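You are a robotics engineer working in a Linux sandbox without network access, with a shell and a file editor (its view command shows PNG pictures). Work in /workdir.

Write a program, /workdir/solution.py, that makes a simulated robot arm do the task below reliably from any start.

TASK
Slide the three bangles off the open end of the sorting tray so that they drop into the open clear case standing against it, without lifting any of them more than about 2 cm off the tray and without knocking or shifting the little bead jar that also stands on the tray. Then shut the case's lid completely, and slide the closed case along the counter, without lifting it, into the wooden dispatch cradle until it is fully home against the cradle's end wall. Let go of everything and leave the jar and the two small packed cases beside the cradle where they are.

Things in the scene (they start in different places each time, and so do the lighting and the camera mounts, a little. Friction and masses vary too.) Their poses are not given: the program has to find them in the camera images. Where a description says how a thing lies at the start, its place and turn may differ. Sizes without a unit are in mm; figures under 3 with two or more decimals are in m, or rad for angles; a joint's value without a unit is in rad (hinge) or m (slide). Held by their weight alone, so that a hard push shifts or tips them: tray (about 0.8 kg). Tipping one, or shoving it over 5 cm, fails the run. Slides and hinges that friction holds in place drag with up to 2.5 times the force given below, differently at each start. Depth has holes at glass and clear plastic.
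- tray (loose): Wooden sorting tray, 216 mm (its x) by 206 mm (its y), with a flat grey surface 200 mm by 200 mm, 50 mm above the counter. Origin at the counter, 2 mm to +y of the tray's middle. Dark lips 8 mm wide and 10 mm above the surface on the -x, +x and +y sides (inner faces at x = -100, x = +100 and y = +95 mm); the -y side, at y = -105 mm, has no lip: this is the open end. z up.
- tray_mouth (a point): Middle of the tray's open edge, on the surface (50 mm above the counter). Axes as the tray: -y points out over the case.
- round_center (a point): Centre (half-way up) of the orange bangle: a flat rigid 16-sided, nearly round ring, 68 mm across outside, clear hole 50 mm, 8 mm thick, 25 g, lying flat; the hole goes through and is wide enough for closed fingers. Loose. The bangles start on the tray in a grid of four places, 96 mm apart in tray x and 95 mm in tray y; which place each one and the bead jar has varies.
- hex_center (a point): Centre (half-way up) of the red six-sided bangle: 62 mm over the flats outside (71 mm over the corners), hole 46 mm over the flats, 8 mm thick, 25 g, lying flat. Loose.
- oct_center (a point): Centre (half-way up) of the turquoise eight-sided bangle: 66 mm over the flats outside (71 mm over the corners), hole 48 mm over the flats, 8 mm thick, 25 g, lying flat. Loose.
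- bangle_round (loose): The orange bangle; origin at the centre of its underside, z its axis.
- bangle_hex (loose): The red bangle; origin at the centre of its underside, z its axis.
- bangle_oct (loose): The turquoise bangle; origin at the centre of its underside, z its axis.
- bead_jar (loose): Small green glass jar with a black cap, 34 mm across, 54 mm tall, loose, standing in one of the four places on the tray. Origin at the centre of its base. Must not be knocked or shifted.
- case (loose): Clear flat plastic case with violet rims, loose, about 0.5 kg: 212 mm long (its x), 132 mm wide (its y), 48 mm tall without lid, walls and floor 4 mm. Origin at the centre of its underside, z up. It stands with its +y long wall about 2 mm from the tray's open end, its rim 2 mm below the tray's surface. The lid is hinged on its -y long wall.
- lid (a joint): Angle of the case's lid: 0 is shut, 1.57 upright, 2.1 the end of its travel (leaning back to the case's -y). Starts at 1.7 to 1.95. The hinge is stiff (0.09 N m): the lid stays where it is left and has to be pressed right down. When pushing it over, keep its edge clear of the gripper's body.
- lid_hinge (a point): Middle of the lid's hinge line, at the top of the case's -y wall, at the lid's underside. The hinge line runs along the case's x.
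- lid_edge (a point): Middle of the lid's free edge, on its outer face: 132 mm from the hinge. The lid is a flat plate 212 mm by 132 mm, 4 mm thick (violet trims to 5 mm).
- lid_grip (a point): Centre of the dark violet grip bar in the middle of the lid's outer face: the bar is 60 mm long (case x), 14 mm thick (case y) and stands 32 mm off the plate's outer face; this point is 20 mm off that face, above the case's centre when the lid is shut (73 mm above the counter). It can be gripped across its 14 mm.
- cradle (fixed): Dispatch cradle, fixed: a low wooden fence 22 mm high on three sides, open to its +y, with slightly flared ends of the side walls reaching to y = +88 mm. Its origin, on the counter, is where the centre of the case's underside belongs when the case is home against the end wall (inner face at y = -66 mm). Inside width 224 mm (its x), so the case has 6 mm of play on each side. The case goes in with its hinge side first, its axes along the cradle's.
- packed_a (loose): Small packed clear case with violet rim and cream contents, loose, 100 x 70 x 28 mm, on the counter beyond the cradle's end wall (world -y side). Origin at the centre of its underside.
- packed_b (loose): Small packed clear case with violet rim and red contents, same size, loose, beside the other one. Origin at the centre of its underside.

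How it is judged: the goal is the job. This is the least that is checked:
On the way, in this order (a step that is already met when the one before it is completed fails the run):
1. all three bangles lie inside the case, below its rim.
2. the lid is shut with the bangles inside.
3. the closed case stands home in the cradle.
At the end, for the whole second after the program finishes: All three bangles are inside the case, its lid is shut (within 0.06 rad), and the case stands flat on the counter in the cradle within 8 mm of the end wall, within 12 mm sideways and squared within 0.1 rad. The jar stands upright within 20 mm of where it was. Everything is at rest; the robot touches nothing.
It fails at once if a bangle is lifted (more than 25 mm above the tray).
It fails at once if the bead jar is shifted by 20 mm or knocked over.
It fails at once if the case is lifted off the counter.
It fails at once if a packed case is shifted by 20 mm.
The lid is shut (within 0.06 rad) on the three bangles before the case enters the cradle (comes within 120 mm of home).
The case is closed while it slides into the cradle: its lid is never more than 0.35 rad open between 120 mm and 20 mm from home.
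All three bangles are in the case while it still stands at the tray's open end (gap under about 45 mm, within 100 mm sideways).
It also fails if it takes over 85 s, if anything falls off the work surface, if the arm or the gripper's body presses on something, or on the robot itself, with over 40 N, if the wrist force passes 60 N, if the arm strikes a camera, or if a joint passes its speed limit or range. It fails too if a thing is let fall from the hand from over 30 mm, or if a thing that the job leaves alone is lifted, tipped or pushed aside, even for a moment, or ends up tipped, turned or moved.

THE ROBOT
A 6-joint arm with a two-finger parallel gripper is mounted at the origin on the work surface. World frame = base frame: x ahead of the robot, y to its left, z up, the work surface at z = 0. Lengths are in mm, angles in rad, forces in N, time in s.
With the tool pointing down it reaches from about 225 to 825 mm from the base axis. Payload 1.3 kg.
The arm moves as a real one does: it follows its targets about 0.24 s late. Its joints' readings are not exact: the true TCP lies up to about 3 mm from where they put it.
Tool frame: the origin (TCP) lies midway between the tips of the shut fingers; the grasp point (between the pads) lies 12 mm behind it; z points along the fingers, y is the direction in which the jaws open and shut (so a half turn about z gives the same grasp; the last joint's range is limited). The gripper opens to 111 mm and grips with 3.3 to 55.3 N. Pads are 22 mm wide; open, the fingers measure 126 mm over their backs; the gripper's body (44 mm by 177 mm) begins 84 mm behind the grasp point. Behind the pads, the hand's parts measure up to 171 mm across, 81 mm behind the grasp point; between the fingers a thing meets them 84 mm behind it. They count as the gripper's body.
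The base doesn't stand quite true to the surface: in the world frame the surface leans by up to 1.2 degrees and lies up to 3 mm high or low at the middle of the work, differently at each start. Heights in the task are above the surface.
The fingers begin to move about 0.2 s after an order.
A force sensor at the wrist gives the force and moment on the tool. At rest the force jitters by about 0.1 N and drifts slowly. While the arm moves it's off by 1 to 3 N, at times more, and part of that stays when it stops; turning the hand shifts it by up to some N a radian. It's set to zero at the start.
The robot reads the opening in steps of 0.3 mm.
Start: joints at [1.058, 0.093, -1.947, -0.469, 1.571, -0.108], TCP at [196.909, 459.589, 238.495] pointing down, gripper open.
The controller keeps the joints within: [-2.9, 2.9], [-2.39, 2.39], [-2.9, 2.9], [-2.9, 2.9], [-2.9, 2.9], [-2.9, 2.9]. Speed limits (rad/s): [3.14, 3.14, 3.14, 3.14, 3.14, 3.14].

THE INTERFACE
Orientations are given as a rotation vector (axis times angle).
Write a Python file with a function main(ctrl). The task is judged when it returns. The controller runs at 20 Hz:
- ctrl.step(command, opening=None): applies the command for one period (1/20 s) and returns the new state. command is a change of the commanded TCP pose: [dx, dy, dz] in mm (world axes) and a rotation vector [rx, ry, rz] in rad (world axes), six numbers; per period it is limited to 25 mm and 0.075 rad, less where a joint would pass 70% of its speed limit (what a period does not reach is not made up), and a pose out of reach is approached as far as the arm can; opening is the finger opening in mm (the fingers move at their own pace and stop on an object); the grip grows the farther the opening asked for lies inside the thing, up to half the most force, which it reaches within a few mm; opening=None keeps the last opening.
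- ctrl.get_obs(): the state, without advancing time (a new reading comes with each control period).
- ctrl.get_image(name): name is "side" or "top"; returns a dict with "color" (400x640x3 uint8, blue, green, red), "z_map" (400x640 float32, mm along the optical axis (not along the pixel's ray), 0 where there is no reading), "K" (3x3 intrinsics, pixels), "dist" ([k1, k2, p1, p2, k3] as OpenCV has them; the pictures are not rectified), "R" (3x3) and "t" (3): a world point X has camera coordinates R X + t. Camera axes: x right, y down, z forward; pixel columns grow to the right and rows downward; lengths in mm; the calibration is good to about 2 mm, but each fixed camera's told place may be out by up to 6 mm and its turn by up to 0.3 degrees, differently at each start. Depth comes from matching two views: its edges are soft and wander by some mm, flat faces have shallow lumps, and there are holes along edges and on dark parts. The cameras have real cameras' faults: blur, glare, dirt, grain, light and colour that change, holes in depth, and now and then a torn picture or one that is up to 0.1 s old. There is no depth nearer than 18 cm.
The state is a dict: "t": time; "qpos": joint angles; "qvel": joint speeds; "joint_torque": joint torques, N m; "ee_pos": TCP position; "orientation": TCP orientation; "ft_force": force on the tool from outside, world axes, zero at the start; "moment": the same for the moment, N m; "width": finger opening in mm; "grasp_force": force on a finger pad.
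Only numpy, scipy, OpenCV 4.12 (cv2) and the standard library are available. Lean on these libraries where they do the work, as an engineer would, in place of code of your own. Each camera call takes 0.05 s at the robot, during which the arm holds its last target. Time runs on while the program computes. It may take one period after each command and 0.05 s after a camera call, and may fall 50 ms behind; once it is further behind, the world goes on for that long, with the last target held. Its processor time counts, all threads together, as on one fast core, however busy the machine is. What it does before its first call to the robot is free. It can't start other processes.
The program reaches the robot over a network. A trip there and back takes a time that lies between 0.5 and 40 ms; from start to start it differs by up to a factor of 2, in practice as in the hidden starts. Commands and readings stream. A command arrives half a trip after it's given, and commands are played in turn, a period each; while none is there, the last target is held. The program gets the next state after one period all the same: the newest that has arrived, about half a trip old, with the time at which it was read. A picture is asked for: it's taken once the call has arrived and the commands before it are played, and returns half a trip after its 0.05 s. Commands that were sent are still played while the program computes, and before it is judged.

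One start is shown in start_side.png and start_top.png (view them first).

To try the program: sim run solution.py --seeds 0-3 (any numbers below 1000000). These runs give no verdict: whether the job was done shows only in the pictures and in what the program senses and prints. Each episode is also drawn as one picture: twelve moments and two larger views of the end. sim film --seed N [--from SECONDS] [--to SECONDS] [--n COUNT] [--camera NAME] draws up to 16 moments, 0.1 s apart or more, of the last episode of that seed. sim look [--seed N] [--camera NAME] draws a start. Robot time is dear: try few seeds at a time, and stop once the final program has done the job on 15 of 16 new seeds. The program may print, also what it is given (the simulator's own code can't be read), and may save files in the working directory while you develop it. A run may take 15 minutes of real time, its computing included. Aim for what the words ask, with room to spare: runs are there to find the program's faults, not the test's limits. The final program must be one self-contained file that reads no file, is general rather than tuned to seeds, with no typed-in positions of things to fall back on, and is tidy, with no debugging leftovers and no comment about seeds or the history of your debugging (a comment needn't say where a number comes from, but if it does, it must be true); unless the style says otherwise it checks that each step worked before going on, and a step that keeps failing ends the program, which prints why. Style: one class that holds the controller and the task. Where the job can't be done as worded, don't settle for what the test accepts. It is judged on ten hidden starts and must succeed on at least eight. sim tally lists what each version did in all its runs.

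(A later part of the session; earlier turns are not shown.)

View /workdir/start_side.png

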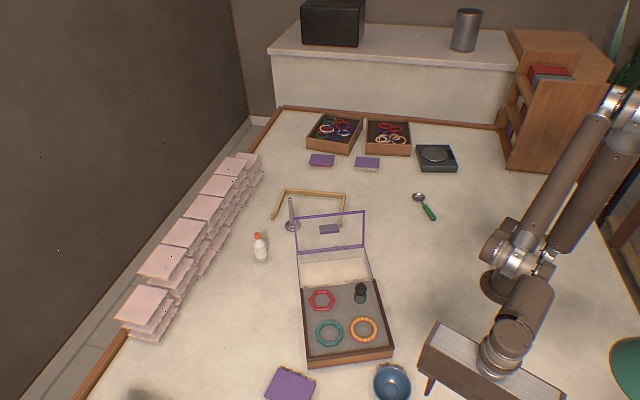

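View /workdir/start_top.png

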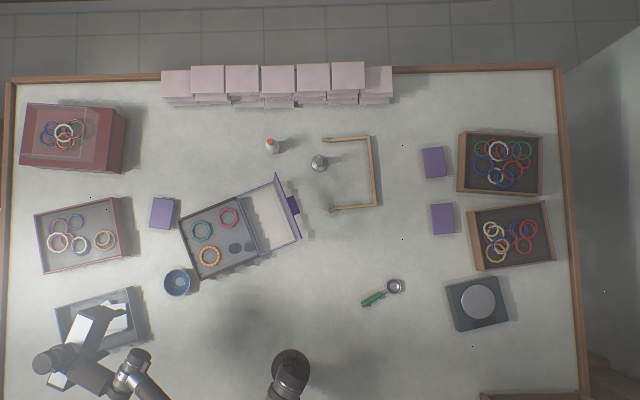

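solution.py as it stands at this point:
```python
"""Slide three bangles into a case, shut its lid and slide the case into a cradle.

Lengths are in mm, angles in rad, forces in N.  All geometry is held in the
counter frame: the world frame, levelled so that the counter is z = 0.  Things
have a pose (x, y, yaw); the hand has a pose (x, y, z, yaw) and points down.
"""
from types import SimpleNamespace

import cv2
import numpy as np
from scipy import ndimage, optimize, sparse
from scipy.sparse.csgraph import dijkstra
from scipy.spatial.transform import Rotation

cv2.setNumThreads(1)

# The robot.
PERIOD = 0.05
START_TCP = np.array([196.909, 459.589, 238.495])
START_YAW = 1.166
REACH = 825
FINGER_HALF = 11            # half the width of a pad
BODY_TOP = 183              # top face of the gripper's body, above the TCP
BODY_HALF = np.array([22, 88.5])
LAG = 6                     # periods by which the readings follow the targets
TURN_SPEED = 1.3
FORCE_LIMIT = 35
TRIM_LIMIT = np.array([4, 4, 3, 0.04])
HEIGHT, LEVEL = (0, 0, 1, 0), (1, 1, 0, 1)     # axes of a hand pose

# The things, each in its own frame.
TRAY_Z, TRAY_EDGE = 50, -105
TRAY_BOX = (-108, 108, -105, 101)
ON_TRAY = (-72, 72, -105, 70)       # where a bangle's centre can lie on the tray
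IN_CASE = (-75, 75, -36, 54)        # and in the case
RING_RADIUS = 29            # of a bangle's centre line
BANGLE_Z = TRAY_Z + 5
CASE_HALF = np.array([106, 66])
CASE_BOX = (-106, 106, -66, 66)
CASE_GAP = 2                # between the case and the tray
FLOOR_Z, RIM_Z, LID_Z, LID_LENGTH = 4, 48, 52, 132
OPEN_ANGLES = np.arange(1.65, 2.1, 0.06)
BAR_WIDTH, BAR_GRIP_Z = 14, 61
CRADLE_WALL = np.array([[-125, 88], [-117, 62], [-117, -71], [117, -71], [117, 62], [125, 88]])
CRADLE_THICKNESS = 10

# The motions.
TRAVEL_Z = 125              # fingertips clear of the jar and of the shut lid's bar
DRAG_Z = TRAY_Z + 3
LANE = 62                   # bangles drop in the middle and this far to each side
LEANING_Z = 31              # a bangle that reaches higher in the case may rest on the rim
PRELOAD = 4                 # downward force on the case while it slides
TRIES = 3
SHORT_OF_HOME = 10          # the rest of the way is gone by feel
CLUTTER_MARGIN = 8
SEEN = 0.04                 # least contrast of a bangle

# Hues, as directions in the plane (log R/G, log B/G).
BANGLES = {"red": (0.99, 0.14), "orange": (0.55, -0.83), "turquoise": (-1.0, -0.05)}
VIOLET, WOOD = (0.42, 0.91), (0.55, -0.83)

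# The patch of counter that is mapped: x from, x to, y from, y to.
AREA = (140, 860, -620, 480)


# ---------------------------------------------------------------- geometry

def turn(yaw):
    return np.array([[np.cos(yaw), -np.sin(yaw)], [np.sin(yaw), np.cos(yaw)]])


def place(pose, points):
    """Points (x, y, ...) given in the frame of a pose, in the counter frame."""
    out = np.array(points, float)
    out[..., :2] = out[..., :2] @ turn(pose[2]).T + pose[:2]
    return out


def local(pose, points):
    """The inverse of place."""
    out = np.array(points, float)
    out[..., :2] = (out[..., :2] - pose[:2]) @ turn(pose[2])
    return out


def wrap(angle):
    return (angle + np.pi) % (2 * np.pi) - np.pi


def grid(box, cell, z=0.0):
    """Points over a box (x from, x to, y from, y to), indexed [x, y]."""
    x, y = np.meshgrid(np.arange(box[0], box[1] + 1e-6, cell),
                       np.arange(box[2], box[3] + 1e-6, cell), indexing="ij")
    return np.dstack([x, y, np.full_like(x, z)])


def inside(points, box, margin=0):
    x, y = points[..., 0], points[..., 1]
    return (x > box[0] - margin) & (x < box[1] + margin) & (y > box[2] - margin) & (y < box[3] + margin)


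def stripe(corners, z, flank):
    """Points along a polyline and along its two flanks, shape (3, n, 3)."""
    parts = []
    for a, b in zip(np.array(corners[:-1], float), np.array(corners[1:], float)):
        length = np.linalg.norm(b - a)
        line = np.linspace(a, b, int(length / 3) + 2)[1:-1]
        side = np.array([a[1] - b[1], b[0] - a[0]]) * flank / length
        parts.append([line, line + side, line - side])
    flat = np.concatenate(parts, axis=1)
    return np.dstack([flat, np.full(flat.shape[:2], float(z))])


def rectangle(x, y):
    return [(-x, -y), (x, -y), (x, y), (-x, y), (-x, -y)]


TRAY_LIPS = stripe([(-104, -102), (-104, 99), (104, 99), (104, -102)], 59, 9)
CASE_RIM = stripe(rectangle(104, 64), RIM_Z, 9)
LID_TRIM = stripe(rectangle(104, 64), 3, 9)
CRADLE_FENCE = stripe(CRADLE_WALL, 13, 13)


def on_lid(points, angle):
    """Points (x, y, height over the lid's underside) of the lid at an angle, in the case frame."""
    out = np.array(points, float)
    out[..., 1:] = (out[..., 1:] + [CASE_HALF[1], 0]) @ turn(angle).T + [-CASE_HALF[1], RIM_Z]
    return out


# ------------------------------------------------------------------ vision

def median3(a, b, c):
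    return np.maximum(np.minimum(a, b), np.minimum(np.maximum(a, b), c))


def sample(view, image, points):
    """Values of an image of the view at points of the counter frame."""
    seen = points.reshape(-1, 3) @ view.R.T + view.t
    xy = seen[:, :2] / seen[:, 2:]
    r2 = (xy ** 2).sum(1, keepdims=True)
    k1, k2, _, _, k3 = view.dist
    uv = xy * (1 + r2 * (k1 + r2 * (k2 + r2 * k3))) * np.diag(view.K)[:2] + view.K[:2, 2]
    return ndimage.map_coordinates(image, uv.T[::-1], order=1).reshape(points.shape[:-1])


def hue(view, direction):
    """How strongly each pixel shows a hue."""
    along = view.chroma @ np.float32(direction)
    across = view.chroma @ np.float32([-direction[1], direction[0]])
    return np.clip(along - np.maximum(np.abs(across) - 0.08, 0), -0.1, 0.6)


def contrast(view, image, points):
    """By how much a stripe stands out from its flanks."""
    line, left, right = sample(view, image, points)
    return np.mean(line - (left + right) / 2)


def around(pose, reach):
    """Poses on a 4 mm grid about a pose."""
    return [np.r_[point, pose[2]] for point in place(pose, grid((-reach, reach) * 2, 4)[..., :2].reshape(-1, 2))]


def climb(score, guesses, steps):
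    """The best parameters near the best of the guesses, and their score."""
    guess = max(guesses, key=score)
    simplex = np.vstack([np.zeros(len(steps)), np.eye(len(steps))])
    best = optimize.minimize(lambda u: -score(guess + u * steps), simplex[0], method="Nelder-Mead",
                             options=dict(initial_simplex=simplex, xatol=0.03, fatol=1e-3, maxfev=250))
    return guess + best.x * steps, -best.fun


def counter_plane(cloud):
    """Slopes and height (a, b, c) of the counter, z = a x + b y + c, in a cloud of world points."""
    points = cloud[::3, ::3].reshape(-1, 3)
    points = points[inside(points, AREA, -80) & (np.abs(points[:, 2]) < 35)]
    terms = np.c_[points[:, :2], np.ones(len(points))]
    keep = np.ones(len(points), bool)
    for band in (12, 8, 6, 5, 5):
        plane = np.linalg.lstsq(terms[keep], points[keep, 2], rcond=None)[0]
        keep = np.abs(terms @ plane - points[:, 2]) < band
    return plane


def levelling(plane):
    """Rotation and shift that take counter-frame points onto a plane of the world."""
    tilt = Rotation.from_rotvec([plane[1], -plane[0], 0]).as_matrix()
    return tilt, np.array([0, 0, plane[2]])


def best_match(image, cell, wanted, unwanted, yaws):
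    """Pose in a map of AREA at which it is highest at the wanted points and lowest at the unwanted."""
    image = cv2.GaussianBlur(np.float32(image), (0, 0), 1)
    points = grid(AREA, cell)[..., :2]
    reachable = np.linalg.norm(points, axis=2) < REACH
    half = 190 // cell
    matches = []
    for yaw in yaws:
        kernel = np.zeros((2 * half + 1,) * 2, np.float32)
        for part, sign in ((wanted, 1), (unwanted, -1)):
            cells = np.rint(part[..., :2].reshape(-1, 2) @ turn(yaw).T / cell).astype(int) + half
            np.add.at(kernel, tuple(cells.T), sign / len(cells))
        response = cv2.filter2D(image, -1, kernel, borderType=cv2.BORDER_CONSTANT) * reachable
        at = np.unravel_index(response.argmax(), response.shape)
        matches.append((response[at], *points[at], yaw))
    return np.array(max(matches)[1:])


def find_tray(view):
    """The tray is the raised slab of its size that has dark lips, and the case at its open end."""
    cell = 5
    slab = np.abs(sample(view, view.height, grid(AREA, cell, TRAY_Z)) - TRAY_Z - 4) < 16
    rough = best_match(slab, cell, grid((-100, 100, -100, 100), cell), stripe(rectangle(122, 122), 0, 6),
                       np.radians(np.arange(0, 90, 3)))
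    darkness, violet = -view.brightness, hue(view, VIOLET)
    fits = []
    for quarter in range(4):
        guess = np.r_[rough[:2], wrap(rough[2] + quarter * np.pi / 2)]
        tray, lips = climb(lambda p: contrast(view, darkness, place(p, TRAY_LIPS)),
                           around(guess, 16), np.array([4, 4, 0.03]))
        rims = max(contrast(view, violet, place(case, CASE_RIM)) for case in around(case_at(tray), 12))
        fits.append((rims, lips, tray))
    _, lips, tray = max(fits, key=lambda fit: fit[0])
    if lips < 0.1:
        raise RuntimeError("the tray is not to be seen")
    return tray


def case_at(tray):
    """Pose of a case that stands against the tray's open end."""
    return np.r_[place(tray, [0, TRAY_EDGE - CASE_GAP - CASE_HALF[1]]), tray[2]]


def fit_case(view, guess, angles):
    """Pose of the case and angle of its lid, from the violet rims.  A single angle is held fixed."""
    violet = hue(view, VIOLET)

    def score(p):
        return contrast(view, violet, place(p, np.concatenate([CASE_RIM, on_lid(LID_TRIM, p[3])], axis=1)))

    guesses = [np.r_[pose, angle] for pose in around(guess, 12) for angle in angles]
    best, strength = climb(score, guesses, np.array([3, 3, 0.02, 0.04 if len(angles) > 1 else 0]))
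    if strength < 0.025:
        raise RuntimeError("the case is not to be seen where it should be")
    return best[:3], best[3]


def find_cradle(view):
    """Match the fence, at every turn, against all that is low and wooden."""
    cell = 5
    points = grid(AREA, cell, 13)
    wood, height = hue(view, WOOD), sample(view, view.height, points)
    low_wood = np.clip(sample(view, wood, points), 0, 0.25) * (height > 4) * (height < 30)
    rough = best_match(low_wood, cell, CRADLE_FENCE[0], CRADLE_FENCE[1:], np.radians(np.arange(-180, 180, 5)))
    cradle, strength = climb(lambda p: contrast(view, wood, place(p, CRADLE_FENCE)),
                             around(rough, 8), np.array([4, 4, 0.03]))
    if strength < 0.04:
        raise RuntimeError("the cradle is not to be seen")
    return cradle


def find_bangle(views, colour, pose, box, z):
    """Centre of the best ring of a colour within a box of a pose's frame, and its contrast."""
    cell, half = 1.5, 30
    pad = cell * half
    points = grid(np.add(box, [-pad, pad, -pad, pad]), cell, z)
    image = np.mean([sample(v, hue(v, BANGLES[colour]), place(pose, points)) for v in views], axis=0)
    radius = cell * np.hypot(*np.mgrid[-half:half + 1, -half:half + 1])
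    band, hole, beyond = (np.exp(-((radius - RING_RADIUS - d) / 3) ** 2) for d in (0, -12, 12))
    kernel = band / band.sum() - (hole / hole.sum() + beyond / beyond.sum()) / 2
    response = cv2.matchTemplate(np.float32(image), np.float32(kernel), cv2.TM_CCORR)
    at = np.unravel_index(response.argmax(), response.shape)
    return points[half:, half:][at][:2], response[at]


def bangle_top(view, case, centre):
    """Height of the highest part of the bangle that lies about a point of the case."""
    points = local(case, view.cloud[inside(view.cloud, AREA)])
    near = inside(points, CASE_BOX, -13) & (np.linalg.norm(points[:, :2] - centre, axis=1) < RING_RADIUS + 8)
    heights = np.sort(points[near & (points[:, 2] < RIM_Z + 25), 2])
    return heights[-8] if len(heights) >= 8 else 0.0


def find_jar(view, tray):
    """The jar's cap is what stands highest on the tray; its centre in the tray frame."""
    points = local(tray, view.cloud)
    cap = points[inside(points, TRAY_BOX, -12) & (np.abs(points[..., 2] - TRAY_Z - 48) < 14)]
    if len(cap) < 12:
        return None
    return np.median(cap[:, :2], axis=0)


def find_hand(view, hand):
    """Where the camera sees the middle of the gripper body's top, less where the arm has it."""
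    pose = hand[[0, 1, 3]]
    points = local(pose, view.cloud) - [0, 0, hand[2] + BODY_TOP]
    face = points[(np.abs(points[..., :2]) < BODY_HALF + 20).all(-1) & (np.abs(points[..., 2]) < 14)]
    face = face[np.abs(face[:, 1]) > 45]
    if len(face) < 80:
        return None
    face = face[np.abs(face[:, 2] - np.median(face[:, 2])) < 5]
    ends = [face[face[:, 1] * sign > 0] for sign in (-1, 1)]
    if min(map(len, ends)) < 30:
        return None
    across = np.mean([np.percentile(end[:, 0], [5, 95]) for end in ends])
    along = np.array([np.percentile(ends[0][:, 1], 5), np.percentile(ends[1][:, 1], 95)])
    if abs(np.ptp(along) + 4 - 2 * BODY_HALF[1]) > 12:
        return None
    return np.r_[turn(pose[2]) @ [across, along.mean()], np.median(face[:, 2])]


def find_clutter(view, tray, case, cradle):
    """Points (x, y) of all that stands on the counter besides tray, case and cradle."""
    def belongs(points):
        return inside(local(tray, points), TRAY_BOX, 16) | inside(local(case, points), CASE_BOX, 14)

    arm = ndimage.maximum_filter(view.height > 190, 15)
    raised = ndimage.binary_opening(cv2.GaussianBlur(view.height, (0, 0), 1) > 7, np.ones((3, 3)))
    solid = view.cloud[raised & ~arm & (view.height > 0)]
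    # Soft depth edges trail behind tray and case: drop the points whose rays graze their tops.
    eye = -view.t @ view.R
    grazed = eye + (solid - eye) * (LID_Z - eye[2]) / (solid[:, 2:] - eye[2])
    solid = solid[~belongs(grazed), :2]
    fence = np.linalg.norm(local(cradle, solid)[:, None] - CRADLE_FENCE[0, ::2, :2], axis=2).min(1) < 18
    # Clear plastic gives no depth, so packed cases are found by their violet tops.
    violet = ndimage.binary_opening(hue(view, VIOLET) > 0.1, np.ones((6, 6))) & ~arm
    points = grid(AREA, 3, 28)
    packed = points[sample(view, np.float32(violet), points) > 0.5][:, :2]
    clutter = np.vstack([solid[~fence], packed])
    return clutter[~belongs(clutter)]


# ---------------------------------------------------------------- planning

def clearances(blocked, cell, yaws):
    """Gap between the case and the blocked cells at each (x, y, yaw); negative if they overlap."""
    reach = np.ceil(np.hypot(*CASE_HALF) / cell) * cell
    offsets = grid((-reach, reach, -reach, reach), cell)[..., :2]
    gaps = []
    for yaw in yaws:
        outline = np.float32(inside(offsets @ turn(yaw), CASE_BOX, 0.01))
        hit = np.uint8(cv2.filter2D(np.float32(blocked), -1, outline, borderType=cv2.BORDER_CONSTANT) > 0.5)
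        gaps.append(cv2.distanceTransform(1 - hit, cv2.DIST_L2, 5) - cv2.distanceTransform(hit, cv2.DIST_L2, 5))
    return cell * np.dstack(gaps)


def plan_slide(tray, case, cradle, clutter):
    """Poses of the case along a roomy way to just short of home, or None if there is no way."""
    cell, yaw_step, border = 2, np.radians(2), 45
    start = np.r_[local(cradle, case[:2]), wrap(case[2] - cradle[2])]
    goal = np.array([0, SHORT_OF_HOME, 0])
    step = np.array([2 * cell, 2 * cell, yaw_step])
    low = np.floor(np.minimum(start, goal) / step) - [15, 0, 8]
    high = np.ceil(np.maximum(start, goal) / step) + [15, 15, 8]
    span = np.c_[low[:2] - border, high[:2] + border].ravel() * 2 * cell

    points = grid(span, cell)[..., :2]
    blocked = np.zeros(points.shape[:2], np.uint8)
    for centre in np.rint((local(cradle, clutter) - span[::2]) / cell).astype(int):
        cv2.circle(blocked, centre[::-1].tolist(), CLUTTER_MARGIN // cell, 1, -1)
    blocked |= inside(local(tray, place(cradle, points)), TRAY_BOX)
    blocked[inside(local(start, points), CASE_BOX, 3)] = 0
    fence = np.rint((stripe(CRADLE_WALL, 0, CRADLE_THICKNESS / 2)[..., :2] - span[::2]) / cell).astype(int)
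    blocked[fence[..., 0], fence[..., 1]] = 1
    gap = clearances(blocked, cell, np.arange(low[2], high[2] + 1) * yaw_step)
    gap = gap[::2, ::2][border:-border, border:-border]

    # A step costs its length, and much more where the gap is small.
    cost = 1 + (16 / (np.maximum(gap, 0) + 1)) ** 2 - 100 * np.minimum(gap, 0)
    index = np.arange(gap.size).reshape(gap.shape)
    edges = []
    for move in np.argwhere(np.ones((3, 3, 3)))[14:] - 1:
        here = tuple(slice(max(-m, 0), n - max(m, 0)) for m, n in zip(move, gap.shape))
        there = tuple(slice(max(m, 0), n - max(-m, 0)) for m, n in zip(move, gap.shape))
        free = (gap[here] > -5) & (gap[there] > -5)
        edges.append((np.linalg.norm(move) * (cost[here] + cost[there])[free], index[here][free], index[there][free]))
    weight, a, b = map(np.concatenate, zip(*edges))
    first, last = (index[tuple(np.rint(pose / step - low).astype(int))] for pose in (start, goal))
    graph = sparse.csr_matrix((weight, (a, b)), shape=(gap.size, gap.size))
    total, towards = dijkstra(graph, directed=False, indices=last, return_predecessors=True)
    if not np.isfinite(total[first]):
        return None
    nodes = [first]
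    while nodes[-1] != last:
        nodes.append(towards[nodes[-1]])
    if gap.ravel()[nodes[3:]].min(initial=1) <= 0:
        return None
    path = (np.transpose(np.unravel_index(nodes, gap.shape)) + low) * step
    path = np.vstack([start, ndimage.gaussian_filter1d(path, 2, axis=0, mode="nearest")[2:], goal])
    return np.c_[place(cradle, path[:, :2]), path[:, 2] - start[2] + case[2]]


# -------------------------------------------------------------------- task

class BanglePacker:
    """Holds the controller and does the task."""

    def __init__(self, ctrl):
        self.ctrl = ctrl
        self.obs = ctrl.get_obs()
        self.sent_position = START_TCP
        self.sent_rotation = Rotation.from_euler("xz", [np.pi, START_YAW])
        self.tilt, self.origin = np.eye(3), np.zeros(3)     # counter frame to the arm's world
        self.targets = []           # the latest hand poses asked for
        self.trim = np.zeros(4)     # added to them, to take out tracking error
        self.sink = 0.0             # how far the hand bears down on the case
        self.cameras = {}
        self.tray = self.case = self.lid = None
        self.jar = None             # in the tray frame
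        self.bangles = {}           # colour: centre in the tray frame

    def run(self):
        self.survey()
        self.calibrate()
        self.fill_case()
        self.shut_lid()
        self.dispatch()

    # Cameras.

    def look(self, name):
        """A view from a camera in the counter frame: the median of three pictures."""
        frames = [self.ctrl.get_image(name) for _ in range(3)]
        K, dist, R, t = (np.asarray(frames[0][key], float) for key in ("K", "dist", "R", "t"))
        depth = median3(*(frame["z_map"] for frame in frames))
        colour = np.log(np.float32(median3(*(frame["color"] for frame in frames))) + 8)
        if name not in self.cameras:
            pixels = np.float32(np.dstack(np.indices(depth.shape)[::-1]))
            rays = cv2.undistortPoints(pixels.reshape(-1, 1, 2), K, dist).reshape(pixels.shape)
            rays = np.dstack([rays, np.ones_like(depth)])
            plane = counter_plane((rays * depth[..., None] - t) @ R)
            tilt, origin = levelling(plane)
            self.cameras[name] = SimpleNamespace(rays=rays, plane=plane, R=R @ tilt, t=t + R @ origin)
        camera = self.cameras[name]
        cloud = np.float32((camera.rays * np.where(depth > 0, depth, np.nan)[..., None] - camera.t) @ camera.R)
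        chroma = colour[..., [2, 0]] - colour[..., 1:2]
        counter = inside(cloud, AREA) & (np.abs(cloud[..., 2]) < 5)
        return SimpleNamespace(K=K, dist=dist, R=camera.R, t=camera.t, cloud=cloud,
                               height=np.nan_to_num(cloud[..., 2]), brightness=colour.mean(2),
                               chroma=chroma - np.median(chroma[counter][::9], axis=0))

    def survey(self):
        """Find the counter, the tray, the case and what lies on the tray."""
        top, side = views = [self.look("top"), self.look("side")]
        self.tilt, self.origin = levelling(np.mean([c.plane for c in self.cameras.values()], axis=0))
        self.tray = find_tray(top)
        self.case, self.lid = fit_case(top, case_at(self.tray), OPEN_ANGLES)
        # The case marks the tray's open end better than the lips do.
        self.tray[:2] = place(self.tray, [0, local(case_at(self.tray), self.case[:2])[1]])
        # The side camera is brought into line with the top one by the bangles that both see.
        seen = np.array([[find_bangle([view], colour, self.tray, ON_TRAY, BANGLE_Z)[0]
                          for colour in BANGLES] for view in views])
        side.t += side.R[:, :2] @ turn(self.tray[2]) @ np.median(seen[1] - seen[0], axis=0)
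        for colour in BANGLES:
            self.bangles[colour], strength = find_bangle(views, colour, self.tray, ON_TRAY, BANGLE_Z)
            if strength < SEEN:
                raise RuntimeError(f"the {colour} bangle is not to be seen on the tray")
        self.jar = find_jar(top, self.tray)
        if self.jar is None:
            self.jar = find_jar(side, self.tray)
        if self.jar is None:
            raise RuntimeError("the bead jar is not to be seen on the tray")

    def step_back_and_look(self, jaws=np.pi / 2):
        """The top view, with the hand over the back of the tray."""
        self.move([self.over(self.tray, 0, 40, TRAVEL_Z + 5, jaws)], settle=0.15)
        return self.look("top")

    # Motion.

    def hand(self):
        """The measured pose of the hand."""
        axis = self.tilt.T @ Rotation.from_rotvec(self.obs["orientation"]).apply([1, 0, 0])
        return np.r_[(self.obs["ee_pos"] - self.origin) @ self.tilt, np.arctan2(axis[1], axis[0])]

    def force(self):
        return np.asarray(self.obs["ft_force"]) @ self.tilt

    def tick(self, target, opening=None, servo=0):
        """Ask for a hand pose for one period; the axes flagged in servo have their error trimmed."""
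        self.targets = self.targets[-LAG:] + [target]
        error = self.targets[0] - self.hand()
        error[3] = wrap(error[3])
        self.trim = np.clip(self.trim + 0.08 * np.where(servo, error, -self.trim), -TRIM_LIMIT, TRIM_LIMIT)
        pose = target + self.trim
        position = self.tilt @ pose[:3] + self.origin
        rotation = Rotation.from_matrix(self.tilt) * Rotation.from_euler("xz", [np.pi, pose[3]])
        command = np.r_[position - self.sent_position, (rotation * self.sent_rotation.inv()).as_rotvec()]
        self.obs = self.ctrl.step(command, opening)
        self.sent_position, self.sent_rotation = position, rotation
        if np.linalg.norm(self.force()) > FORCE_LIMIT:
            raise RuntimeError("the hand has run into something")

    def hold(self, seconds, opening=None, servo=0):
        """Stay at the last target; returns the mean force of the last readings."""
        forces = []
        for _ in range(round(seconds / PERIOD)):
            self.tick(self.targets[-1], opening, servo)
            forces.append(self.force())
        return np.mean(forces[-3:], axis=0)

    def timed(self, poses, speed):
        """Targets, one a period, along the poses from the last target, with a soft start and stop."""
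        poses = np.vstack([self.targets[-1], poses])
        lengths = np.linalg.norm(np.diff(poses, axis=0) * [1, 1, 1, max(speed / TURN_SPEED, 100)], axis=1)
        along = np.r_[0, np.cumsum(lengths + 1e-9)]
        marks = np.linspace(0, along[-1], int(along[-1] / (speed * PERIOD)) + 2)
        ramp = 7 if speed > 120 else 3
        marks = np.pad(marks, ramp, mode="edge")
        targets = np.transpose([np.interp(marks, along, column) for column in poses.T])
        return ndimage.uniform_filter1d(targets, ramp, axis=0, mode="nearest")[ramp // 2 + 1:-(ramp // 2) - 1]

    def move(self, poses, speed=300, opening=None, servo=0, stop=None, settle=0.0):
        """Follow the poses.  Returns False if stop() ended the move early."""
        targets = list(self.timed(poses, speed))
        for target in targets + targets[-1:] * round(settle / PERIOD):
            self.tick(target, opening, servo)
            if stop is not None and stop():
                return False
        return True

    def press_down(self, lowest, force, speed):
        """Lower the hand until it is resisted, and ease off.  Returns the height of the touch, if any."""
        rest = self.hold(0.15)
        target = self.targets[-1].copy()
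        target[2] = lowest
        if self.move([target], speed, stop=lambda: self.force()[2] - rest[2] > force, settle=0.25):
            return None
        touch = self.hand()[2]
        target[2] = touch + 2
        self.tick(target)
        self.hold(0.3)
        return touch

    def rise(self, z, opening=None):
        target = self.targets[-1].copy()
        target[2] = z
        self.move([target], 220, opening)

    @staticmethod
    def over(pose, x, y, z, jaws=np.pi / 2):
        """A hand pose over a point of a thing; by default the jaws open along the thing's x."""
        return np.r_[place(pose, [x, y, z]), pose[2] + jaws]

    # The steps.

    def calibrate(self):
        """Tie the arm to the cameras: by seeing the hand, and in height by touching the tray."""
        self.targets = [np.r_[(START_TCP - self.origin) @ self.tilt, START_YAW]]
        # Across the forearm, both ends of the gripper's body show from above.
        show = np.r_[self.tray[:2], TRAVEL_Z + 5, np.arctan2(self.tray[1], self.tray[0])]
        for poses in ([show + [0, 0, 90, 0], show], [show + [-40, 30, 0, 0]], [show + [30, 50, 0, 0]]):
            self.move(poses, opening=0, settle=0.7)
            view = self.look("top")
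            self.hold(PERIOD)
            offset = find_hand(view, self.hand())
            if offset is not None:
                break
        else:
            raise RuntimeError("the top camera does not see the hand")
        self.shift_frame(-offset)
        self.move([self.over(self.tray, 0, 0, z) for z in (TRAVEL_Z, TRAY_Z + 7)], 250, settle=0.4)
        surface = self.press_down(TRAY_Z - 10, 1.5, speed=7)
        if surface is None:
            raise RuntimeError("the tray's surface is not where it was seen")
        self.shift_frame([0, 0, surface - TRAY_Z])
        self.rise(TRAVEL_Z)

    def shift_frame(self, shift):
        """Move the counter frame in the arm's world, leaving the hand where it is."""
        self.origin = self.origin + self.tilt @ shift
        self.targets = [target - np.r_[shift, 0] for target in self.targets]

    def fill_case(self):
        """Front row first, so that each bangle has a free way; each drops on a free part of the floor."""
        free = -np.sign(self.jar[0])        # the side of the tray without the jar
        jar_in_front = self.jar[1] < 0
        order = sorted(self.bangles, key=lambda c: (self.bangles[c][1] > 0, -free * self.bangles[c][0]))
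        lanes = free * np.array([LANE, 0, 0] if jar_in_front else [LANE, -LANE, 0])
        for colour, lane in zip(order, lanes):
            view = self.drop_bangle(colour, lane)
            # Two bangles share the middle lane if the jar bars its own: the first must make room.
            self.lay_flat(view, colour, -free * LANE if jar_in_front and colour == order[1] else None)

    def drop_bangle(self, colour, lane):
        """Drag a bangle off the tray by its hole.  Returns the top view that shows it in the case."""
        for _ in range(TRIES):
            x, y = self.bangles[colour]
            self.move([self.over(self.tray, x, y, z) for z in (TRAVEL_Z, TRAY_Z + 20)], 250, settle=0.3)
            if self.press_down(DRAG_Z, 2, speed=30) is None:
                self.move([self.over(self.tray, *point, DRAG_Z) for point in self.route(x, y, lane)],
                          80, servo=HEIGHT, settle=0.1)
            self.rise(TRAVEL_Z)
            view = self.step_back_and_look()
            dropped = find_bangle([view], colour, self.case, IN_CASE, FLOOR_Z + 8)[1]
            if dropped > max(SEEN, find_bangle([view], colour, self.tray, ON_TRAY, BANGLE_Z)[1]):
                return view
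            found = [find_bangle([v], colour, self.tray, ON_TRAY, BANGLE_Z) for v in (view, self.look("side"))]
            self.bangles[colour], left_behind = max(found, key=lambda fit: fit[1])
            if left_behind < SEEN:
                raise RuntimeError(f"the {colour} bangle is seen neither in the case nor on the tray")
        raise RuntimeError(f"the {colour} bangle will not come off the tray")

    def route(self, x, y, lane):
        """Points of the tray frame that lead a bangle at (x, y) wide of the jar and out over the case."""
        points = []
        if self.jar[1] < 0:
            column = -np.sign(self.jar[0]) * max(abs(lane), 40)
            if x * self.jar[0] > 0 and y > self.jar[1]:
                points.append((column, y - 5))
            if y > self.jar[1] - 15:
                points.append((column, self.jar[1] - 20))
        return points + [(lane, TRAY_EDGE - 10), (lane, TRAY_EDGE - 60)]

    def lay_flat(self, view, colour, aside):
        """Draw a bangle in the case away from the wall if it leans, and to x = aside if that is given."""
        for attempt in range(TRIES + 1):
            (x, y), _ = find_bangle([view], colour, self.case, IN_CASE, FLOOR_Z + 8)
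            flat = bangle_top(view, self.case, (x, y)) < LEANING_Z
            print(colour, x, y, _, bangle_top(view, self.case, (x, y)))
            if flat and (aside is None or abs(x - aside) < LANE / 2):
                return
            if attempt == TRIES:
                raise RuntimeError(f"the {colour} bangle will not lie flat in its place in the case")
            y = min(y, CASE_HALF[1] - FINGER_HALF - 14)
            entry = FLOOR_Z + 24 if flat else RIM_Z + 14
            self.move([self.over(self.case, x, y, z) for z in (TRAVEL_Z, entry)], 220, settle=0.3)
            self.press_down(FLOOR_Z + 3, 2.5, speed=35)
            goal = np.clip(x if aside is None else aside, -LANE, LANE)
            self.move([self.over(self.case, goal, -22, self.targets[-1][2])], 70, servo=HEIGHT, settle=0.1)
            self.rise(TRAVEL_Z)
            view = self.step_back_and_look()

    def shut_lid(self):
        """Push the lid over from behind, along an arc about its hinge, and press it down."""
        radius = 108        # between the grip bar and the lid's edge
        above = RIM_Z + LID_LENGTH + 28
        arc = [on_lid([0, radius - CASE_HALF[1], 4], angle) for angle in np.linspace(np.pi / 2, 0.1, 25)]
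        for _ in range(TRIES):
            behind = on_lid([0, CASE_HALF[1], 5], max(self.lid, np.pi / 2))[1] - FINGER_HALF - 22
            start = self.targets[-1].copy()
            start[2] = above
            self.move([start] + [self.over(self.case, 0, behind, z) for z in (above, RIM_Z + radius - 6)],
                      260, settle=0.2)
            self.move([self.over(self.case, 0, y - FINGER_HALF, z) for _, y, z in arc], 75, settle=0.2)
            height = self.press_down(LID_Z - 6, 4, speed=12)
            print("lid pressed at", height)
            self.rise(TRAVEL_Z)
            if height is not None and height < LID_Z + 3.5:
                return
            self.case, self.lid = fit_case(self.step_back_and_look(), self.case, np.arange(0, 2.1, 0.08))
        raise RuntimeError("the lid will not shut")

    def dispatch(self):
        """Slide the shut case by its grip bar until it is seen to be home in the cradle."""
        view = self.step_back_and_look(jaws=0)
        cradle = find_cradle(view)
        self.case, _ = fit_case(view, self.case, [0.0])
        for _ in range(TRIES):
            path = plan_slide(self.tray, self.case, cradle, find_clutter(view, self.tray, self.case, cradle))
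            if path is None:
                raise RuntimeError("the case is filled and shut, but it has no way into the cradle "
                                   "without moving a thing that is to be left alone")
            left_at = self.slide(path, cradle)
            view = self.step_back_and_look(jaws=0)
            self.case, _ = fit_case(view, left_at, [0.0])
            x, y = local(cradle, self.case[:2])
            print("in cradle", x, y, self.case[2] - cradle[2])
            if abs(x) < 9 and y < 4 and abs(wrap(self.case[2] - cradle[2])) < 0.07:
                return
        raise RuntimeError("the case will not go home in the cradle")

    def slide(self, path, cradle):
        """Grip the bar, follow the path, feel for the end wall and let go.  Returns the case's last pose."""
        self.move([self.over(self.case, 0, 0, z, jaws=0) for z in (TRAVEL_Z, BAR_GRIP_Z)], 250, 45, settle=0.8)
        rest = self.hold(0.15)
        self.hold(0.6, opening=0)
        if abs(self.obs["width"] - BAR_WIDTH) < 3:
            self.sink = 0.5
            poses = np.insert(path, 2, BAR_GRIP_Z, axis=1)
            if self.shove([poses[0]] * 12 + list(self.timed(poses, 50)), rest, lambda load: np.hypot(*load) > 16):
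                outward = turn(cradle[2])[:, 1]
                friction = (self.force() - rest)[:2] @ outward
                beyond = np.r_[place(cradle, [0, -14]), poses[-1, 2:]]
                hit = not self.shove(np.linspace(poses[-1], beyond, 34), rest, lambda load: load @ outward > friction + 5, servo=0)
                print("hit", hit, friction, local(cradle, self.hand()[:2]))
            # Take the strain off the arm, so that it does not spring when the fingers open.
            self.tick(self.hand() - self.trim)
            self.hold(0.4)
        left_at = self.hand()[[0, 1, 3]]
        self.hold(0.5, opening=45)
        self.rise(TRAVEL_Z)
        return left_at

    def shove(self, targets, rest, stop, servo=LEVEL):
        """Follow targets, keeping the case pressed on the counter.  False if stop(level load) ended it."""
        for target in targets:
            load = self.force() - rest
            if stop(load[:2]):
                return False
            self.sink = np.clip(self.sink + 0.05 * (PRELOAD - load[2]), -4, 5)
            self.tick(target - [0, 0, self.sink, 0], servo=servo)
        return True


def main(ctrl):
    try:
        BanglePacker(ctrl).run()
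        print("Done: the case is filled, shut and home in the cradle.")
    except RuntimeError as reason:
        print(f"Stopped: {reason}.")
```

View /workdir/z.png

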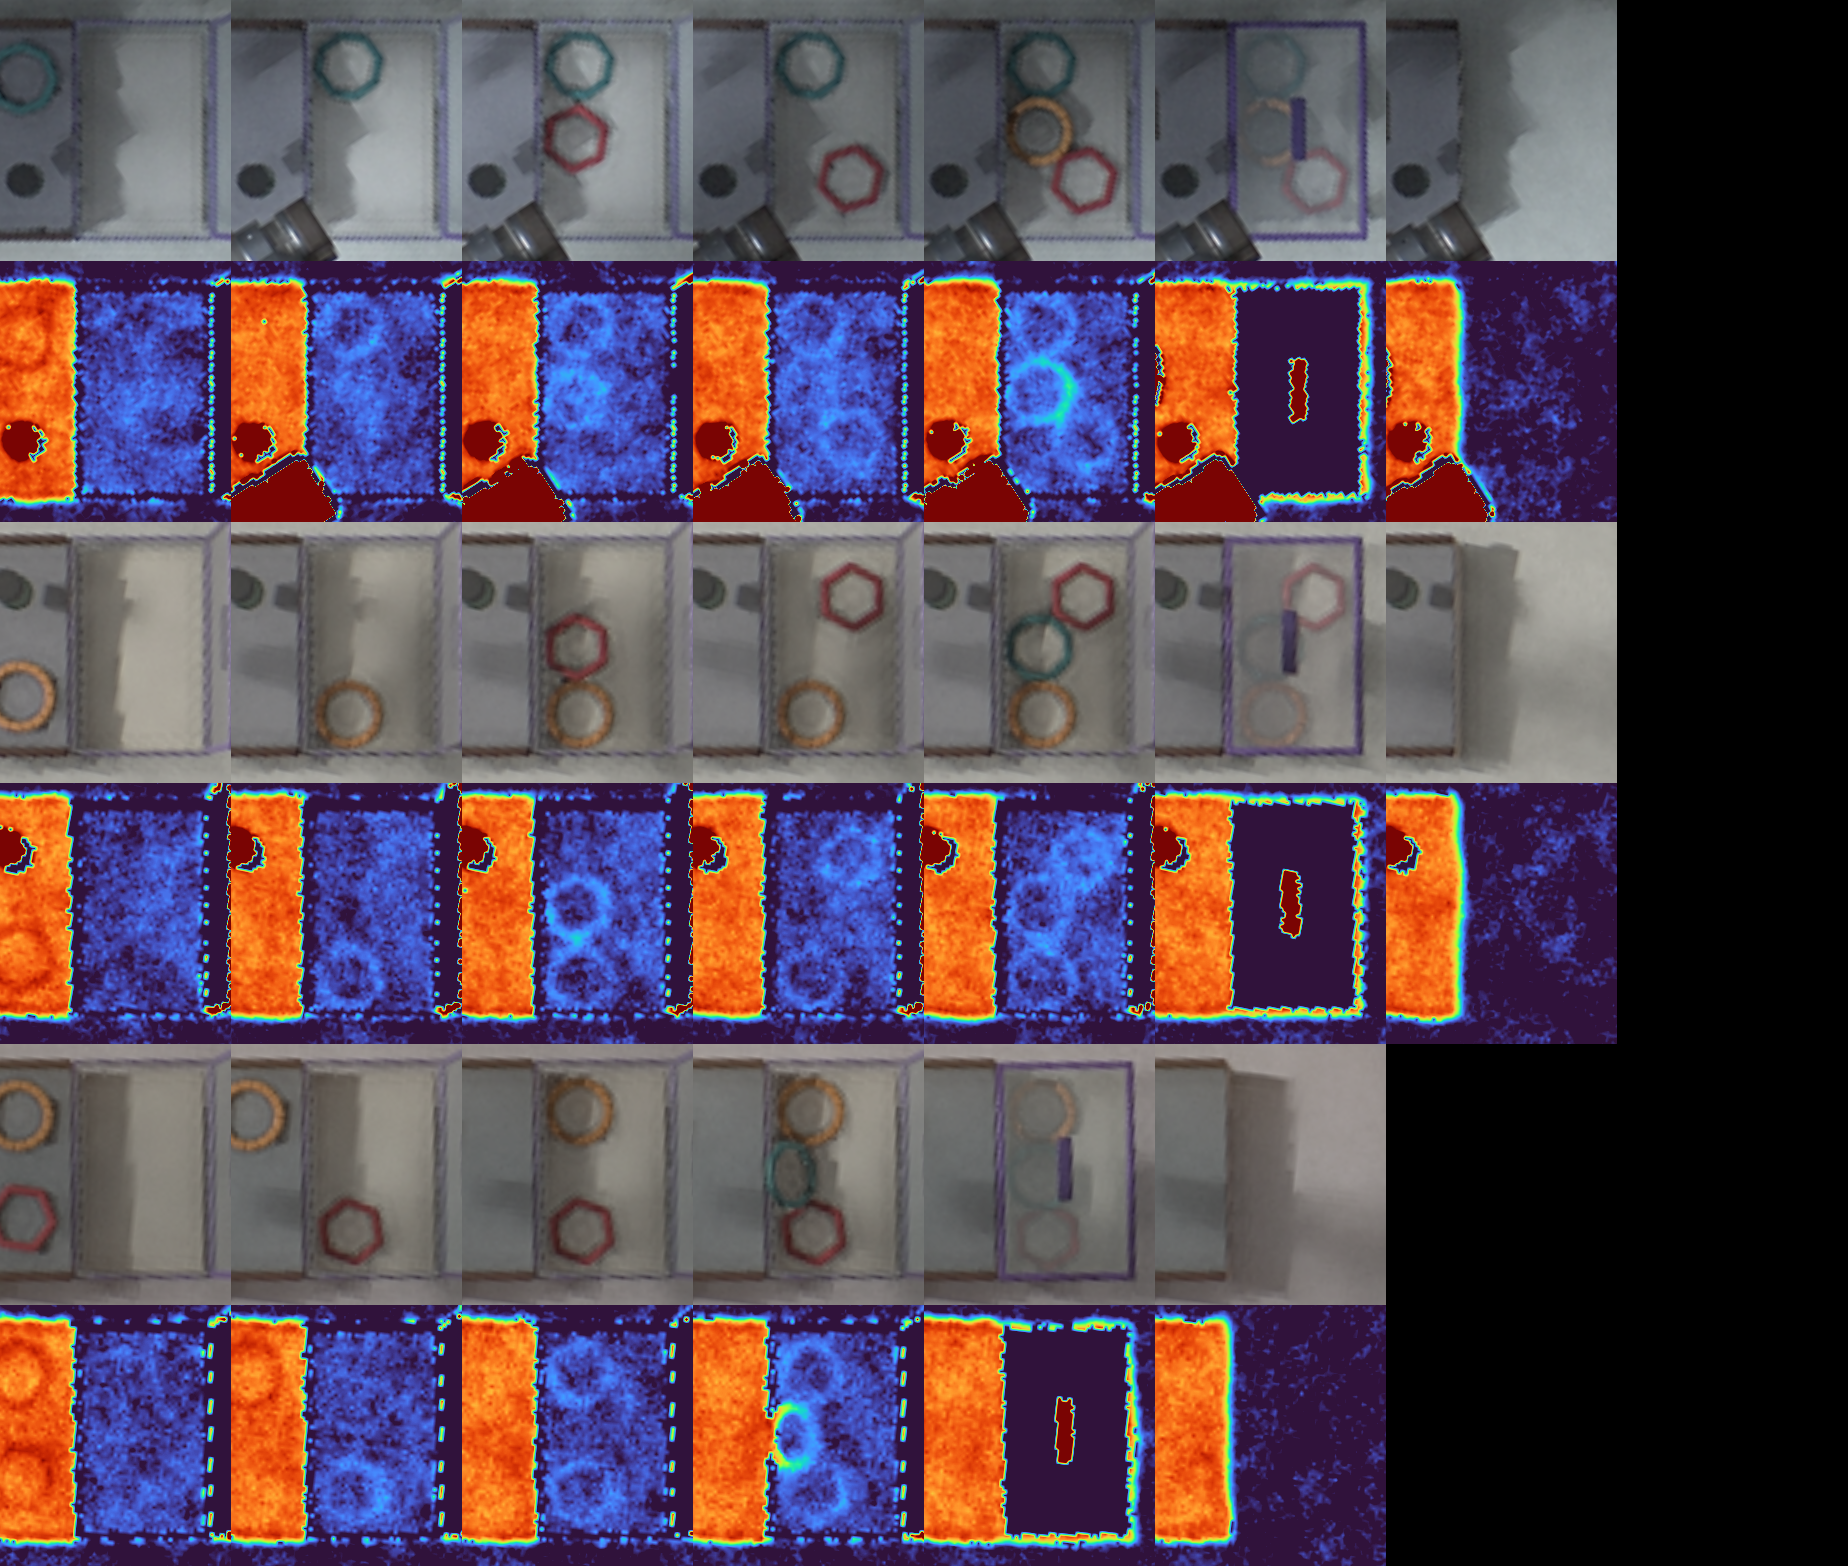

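```bash
cd /workdir; python3 - <<'E'
s=open('solution.py').read()
def between(a,b,new):
    global s
    i=s.index(a);j=s.index(b,i);s=s[:i]+new+s[j:]
def rep(a,b):
    global s
    assert a in s,a
    s=s.replace(a,b)
between("    def fill_case","    def drop_bangle",'''    def fill_case(self):
        """Front row first, so that each bangle has a free way.

        A bangle that lands between two others can stay leaning on the rim, so the
        first is drawn to the back of the case and the others drop side by side.
        """
        free = -np.sign(self.jar[0])        # the side of the tray without the jar
        order = sorted(self.bangles, key=lambda c: (self.bangles[c][1] > 0, -free * self.bangles[c][0]))
        if self.jar[1] < 0:
            lanes, stow = (45 * free, 0, 63 * free), (-70 * free, -25)
        else:
            lanes, stow = (40 * free, -55 * free, 55 * free), (-5 * free, -33)
        for colour, lane, goal in zip(order, lanes, (stow, None, None)):
            self.lay_flat(self.drop_bangle(colour, lane), colour, goal)

''')
between("    def lay_flat","    def shut_lid",'''    def lay_flat(self, view, colour, goal):
        """Draw a bangle in the case off the wall if it leans, and towards the goal if there is one."""
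        for attempt in range(TRIES + 1):
            (x, y), _ = find_bangle([view], colour, self.case, IN_CASE, FLOOR_Z + 8)
            flat = y < LEANING_Y and bangle_top(view, self.case, (x, y)) < LEANING_Z
            print(colour, x, y, _, bangle_top(view, self.case, (x, y)))
            if flat and (goal is None or np.hypot(x - goal[0], y - goal[1]) < 35):
                return
            if attempt == TRIES:
                raise RuntimeError(f"the {colour} bangle will not lie flat in its place in the case")
            y = min(y, CASE_HALF[1] - FINGER_HALF - 14)
            entry = FLOOR_Z + 24 if flat else RIM_Z + 14
            self.move([self.over(self.case, x, y, z) for z in (TRAVEL_Z, entry)], 220, settle=0.3)
            self.press_down(FLOOR_Z + 3, 2.5, speed=35)
            end = self.over(self.case, *(goal or (x, -10)), self.targets[-1][2])
            self.move([end], 80, servo=HEIGHT, settle=0.1)
            self.rise(TRAVEL_Z)
            view = self.step_back_and_look()

''')
between("LANE = 62","PRELOAD","LEANING_Y, LEANING_Z = 35, 26   # a bangle nearer the tray or higher than this may rest on the rim\n")
rep("self.over(self.tray, 0, 40, TRAVEL_Z + 5, jaws)","self.over(self.tray, 0, 65, TRAVEL_Z + 5, jaws)")
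rep('''    points = local(case, view.cloud[inside(view.cloud, AREA)])''','''    points = local(case, view.cloud[inside(view.cloud, AREA) & ~arm_pixels(view)])''')
rep("arm = ndimage.maximum_filter(view.height > 190, 15)","arm = arm_pixels(view)")
rep("def contrast(",'''def arm_pixels(view):
    """The pixels of the arm, which alone stands so high, and of the soft depth edge round it."""
    return ndimage.maximum_filter(view.height > 190, 15)


def contrast(''')
rep("        pose = target + self.trim\n","        pose = target + self.trim + 0.5 * np.clip(np.multiply(servo, error), -2 * TRIM_LIMIT, 2 * TRIM_LIMIT)\n")
rep("self.timed(poses, 50)","self.timed(poses, 42)")
rep("friction + 5","friction + 4")
rep('''            # Take the strain off the arm, so that it does not spring when the fingers open.
            self.tick(self.hand() - self.trim)
            self.hold(0.4)
''','''            self.tick(self.hand())
            self.hold(0.2)
''')
open('solution.py','w').write(s)
E
cat solution.py wrap.txt > dev.py; sed 's/lanes, stow = (40 \* free, -55 \* free, 55 \* free), (-5 \* free, -33)/lanes, stow = (58*free,-58*free,0), None/' dev.py > lean.py; sim run lean.py --seeds 4; sim run dev.py --seeds 0,2,5
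```

```text
seed 4: ran (64.31 s, 0.78 s of it while the program computed)
  peaks (forces smoothed over 0.04 s; joint_speed as a share of its limit): {'wrist_N': 12.09, 'joint_speed': 0.47}
  printed:
    red -61.5 24.0 0.44897985 13.604318618774414
    orange 46.5 25.5 0.3416186 13.251354217529297
    turquoise -6.0 43.5 0.08486503 29.01944923400879
    turquoise 0.0 21.0 0.22031377 17.89617156982422
    lid pressed at 52.50691696431409
    hit True 2.4215576063154214 [ 0.14919323 -0.04788815]
    in cradle -1.9690727968395119 -0.19206936495855106 -0.005529305107007387
    Done: the case is filled, shut and home in the cradle.
    log 453_108 origin [2.2 0.8 8.6] jar [54.63418267 44.50990367]
seed 4 drawn, picture: /workdir/pics/film_11_4.png
1 run
seed 0: ran (50.99 s, 0.73 s of it while the program computed)
  peaks (forces smoothed over 0.04 s; joint_speed as a share of its limit): {'wrist_N': 7.89, 'joint_speed': 0.45}
  printed:
    turquoise 33.0 27.0 0.115515575 12.430852890014648
    turquoise -55.5 -24.0 0.14688134 13.607416152954102
    red -1.5 19.5 0.26095825 14.13683795928955
    orange 57.0 24.0 0.17501736 18.520151138305664
    lid pressed at 52.504104422374326
    Stopped: the case is filled and shut, but it has no way into the cradle without moving a thing that is to be left alone.
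    log 573_47 origin [-5.8 -1.5  3.3] jar [-42.65767325 -49.77412314]
seed 2: ran (65.55 s, 0.78 s of it while the program computed)
  peaks (forces smoothed over 0.04 s; joint_speed as a share of its limit): {'wrist_N': 14.89, 'joint_speed': 0.45}
  printed:
    orange 48.0 22.5 0.34842032 14.049812316894531
    orange -49.5 -27.0 0.3679166 11.861055374145508
    turquoise -3.0 21.0 0.29447806 12.753372192382812
    red 55.5 24.0 0.45442456 17.74507713317871
    lid pressed at 52.772849339334485
    hit True 1.4364943100224683 [-0.11675184  5.42785907]
    in cradle -1.5172072165565922 -0.9118794650458873 0.001062044593112224
    Done: the case is filled, shut and home in the cradle.
    log 625_22 origin [-5.4 -5.  -5.3] jar [-43.20680175 -51.41393403]
seed 5: ran (68.42 s, 0.68 s of it while the program computed)
  peaks (forces smoothed over 0.04 s; joint_speed as a share of its limit): {'wrist_N': 14.48, 'joint_speed': 0.44}
  printed:
    red 19.5 27.0 0.41639853 12.51253890991211
    red -1.5 -22.5 0.45432016 12.807584762573242
    turquoise -66.0 27.0 0.18757558 12.211125373840332
    orange 57.0 42.0 0.12143796 29.456954956054688
    orange 43.5 25.5 0.27941725 13.142449378967285
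    lid pressed at 52.7201313328809
    hit True 3.470034375052365 [-0.11661438  2.05266508]
    in cradle -1.981545743400885 0.10840966613107393 0.0017767014908399506
    Done: the case is filled, shut and home in the cradle.
    log 652_80 origin [ 1.6 -1.5 -1.8] jar [-48.03759596  45.17884148]
seed 0 drawn, picture: /workdir/pics/film_14_0.png
seed 2 drawn, picture: /workdir/pics/film_14_2.png
seed 5 drawn, picture: /workdir/pics/film_14_5.png
3 run
```

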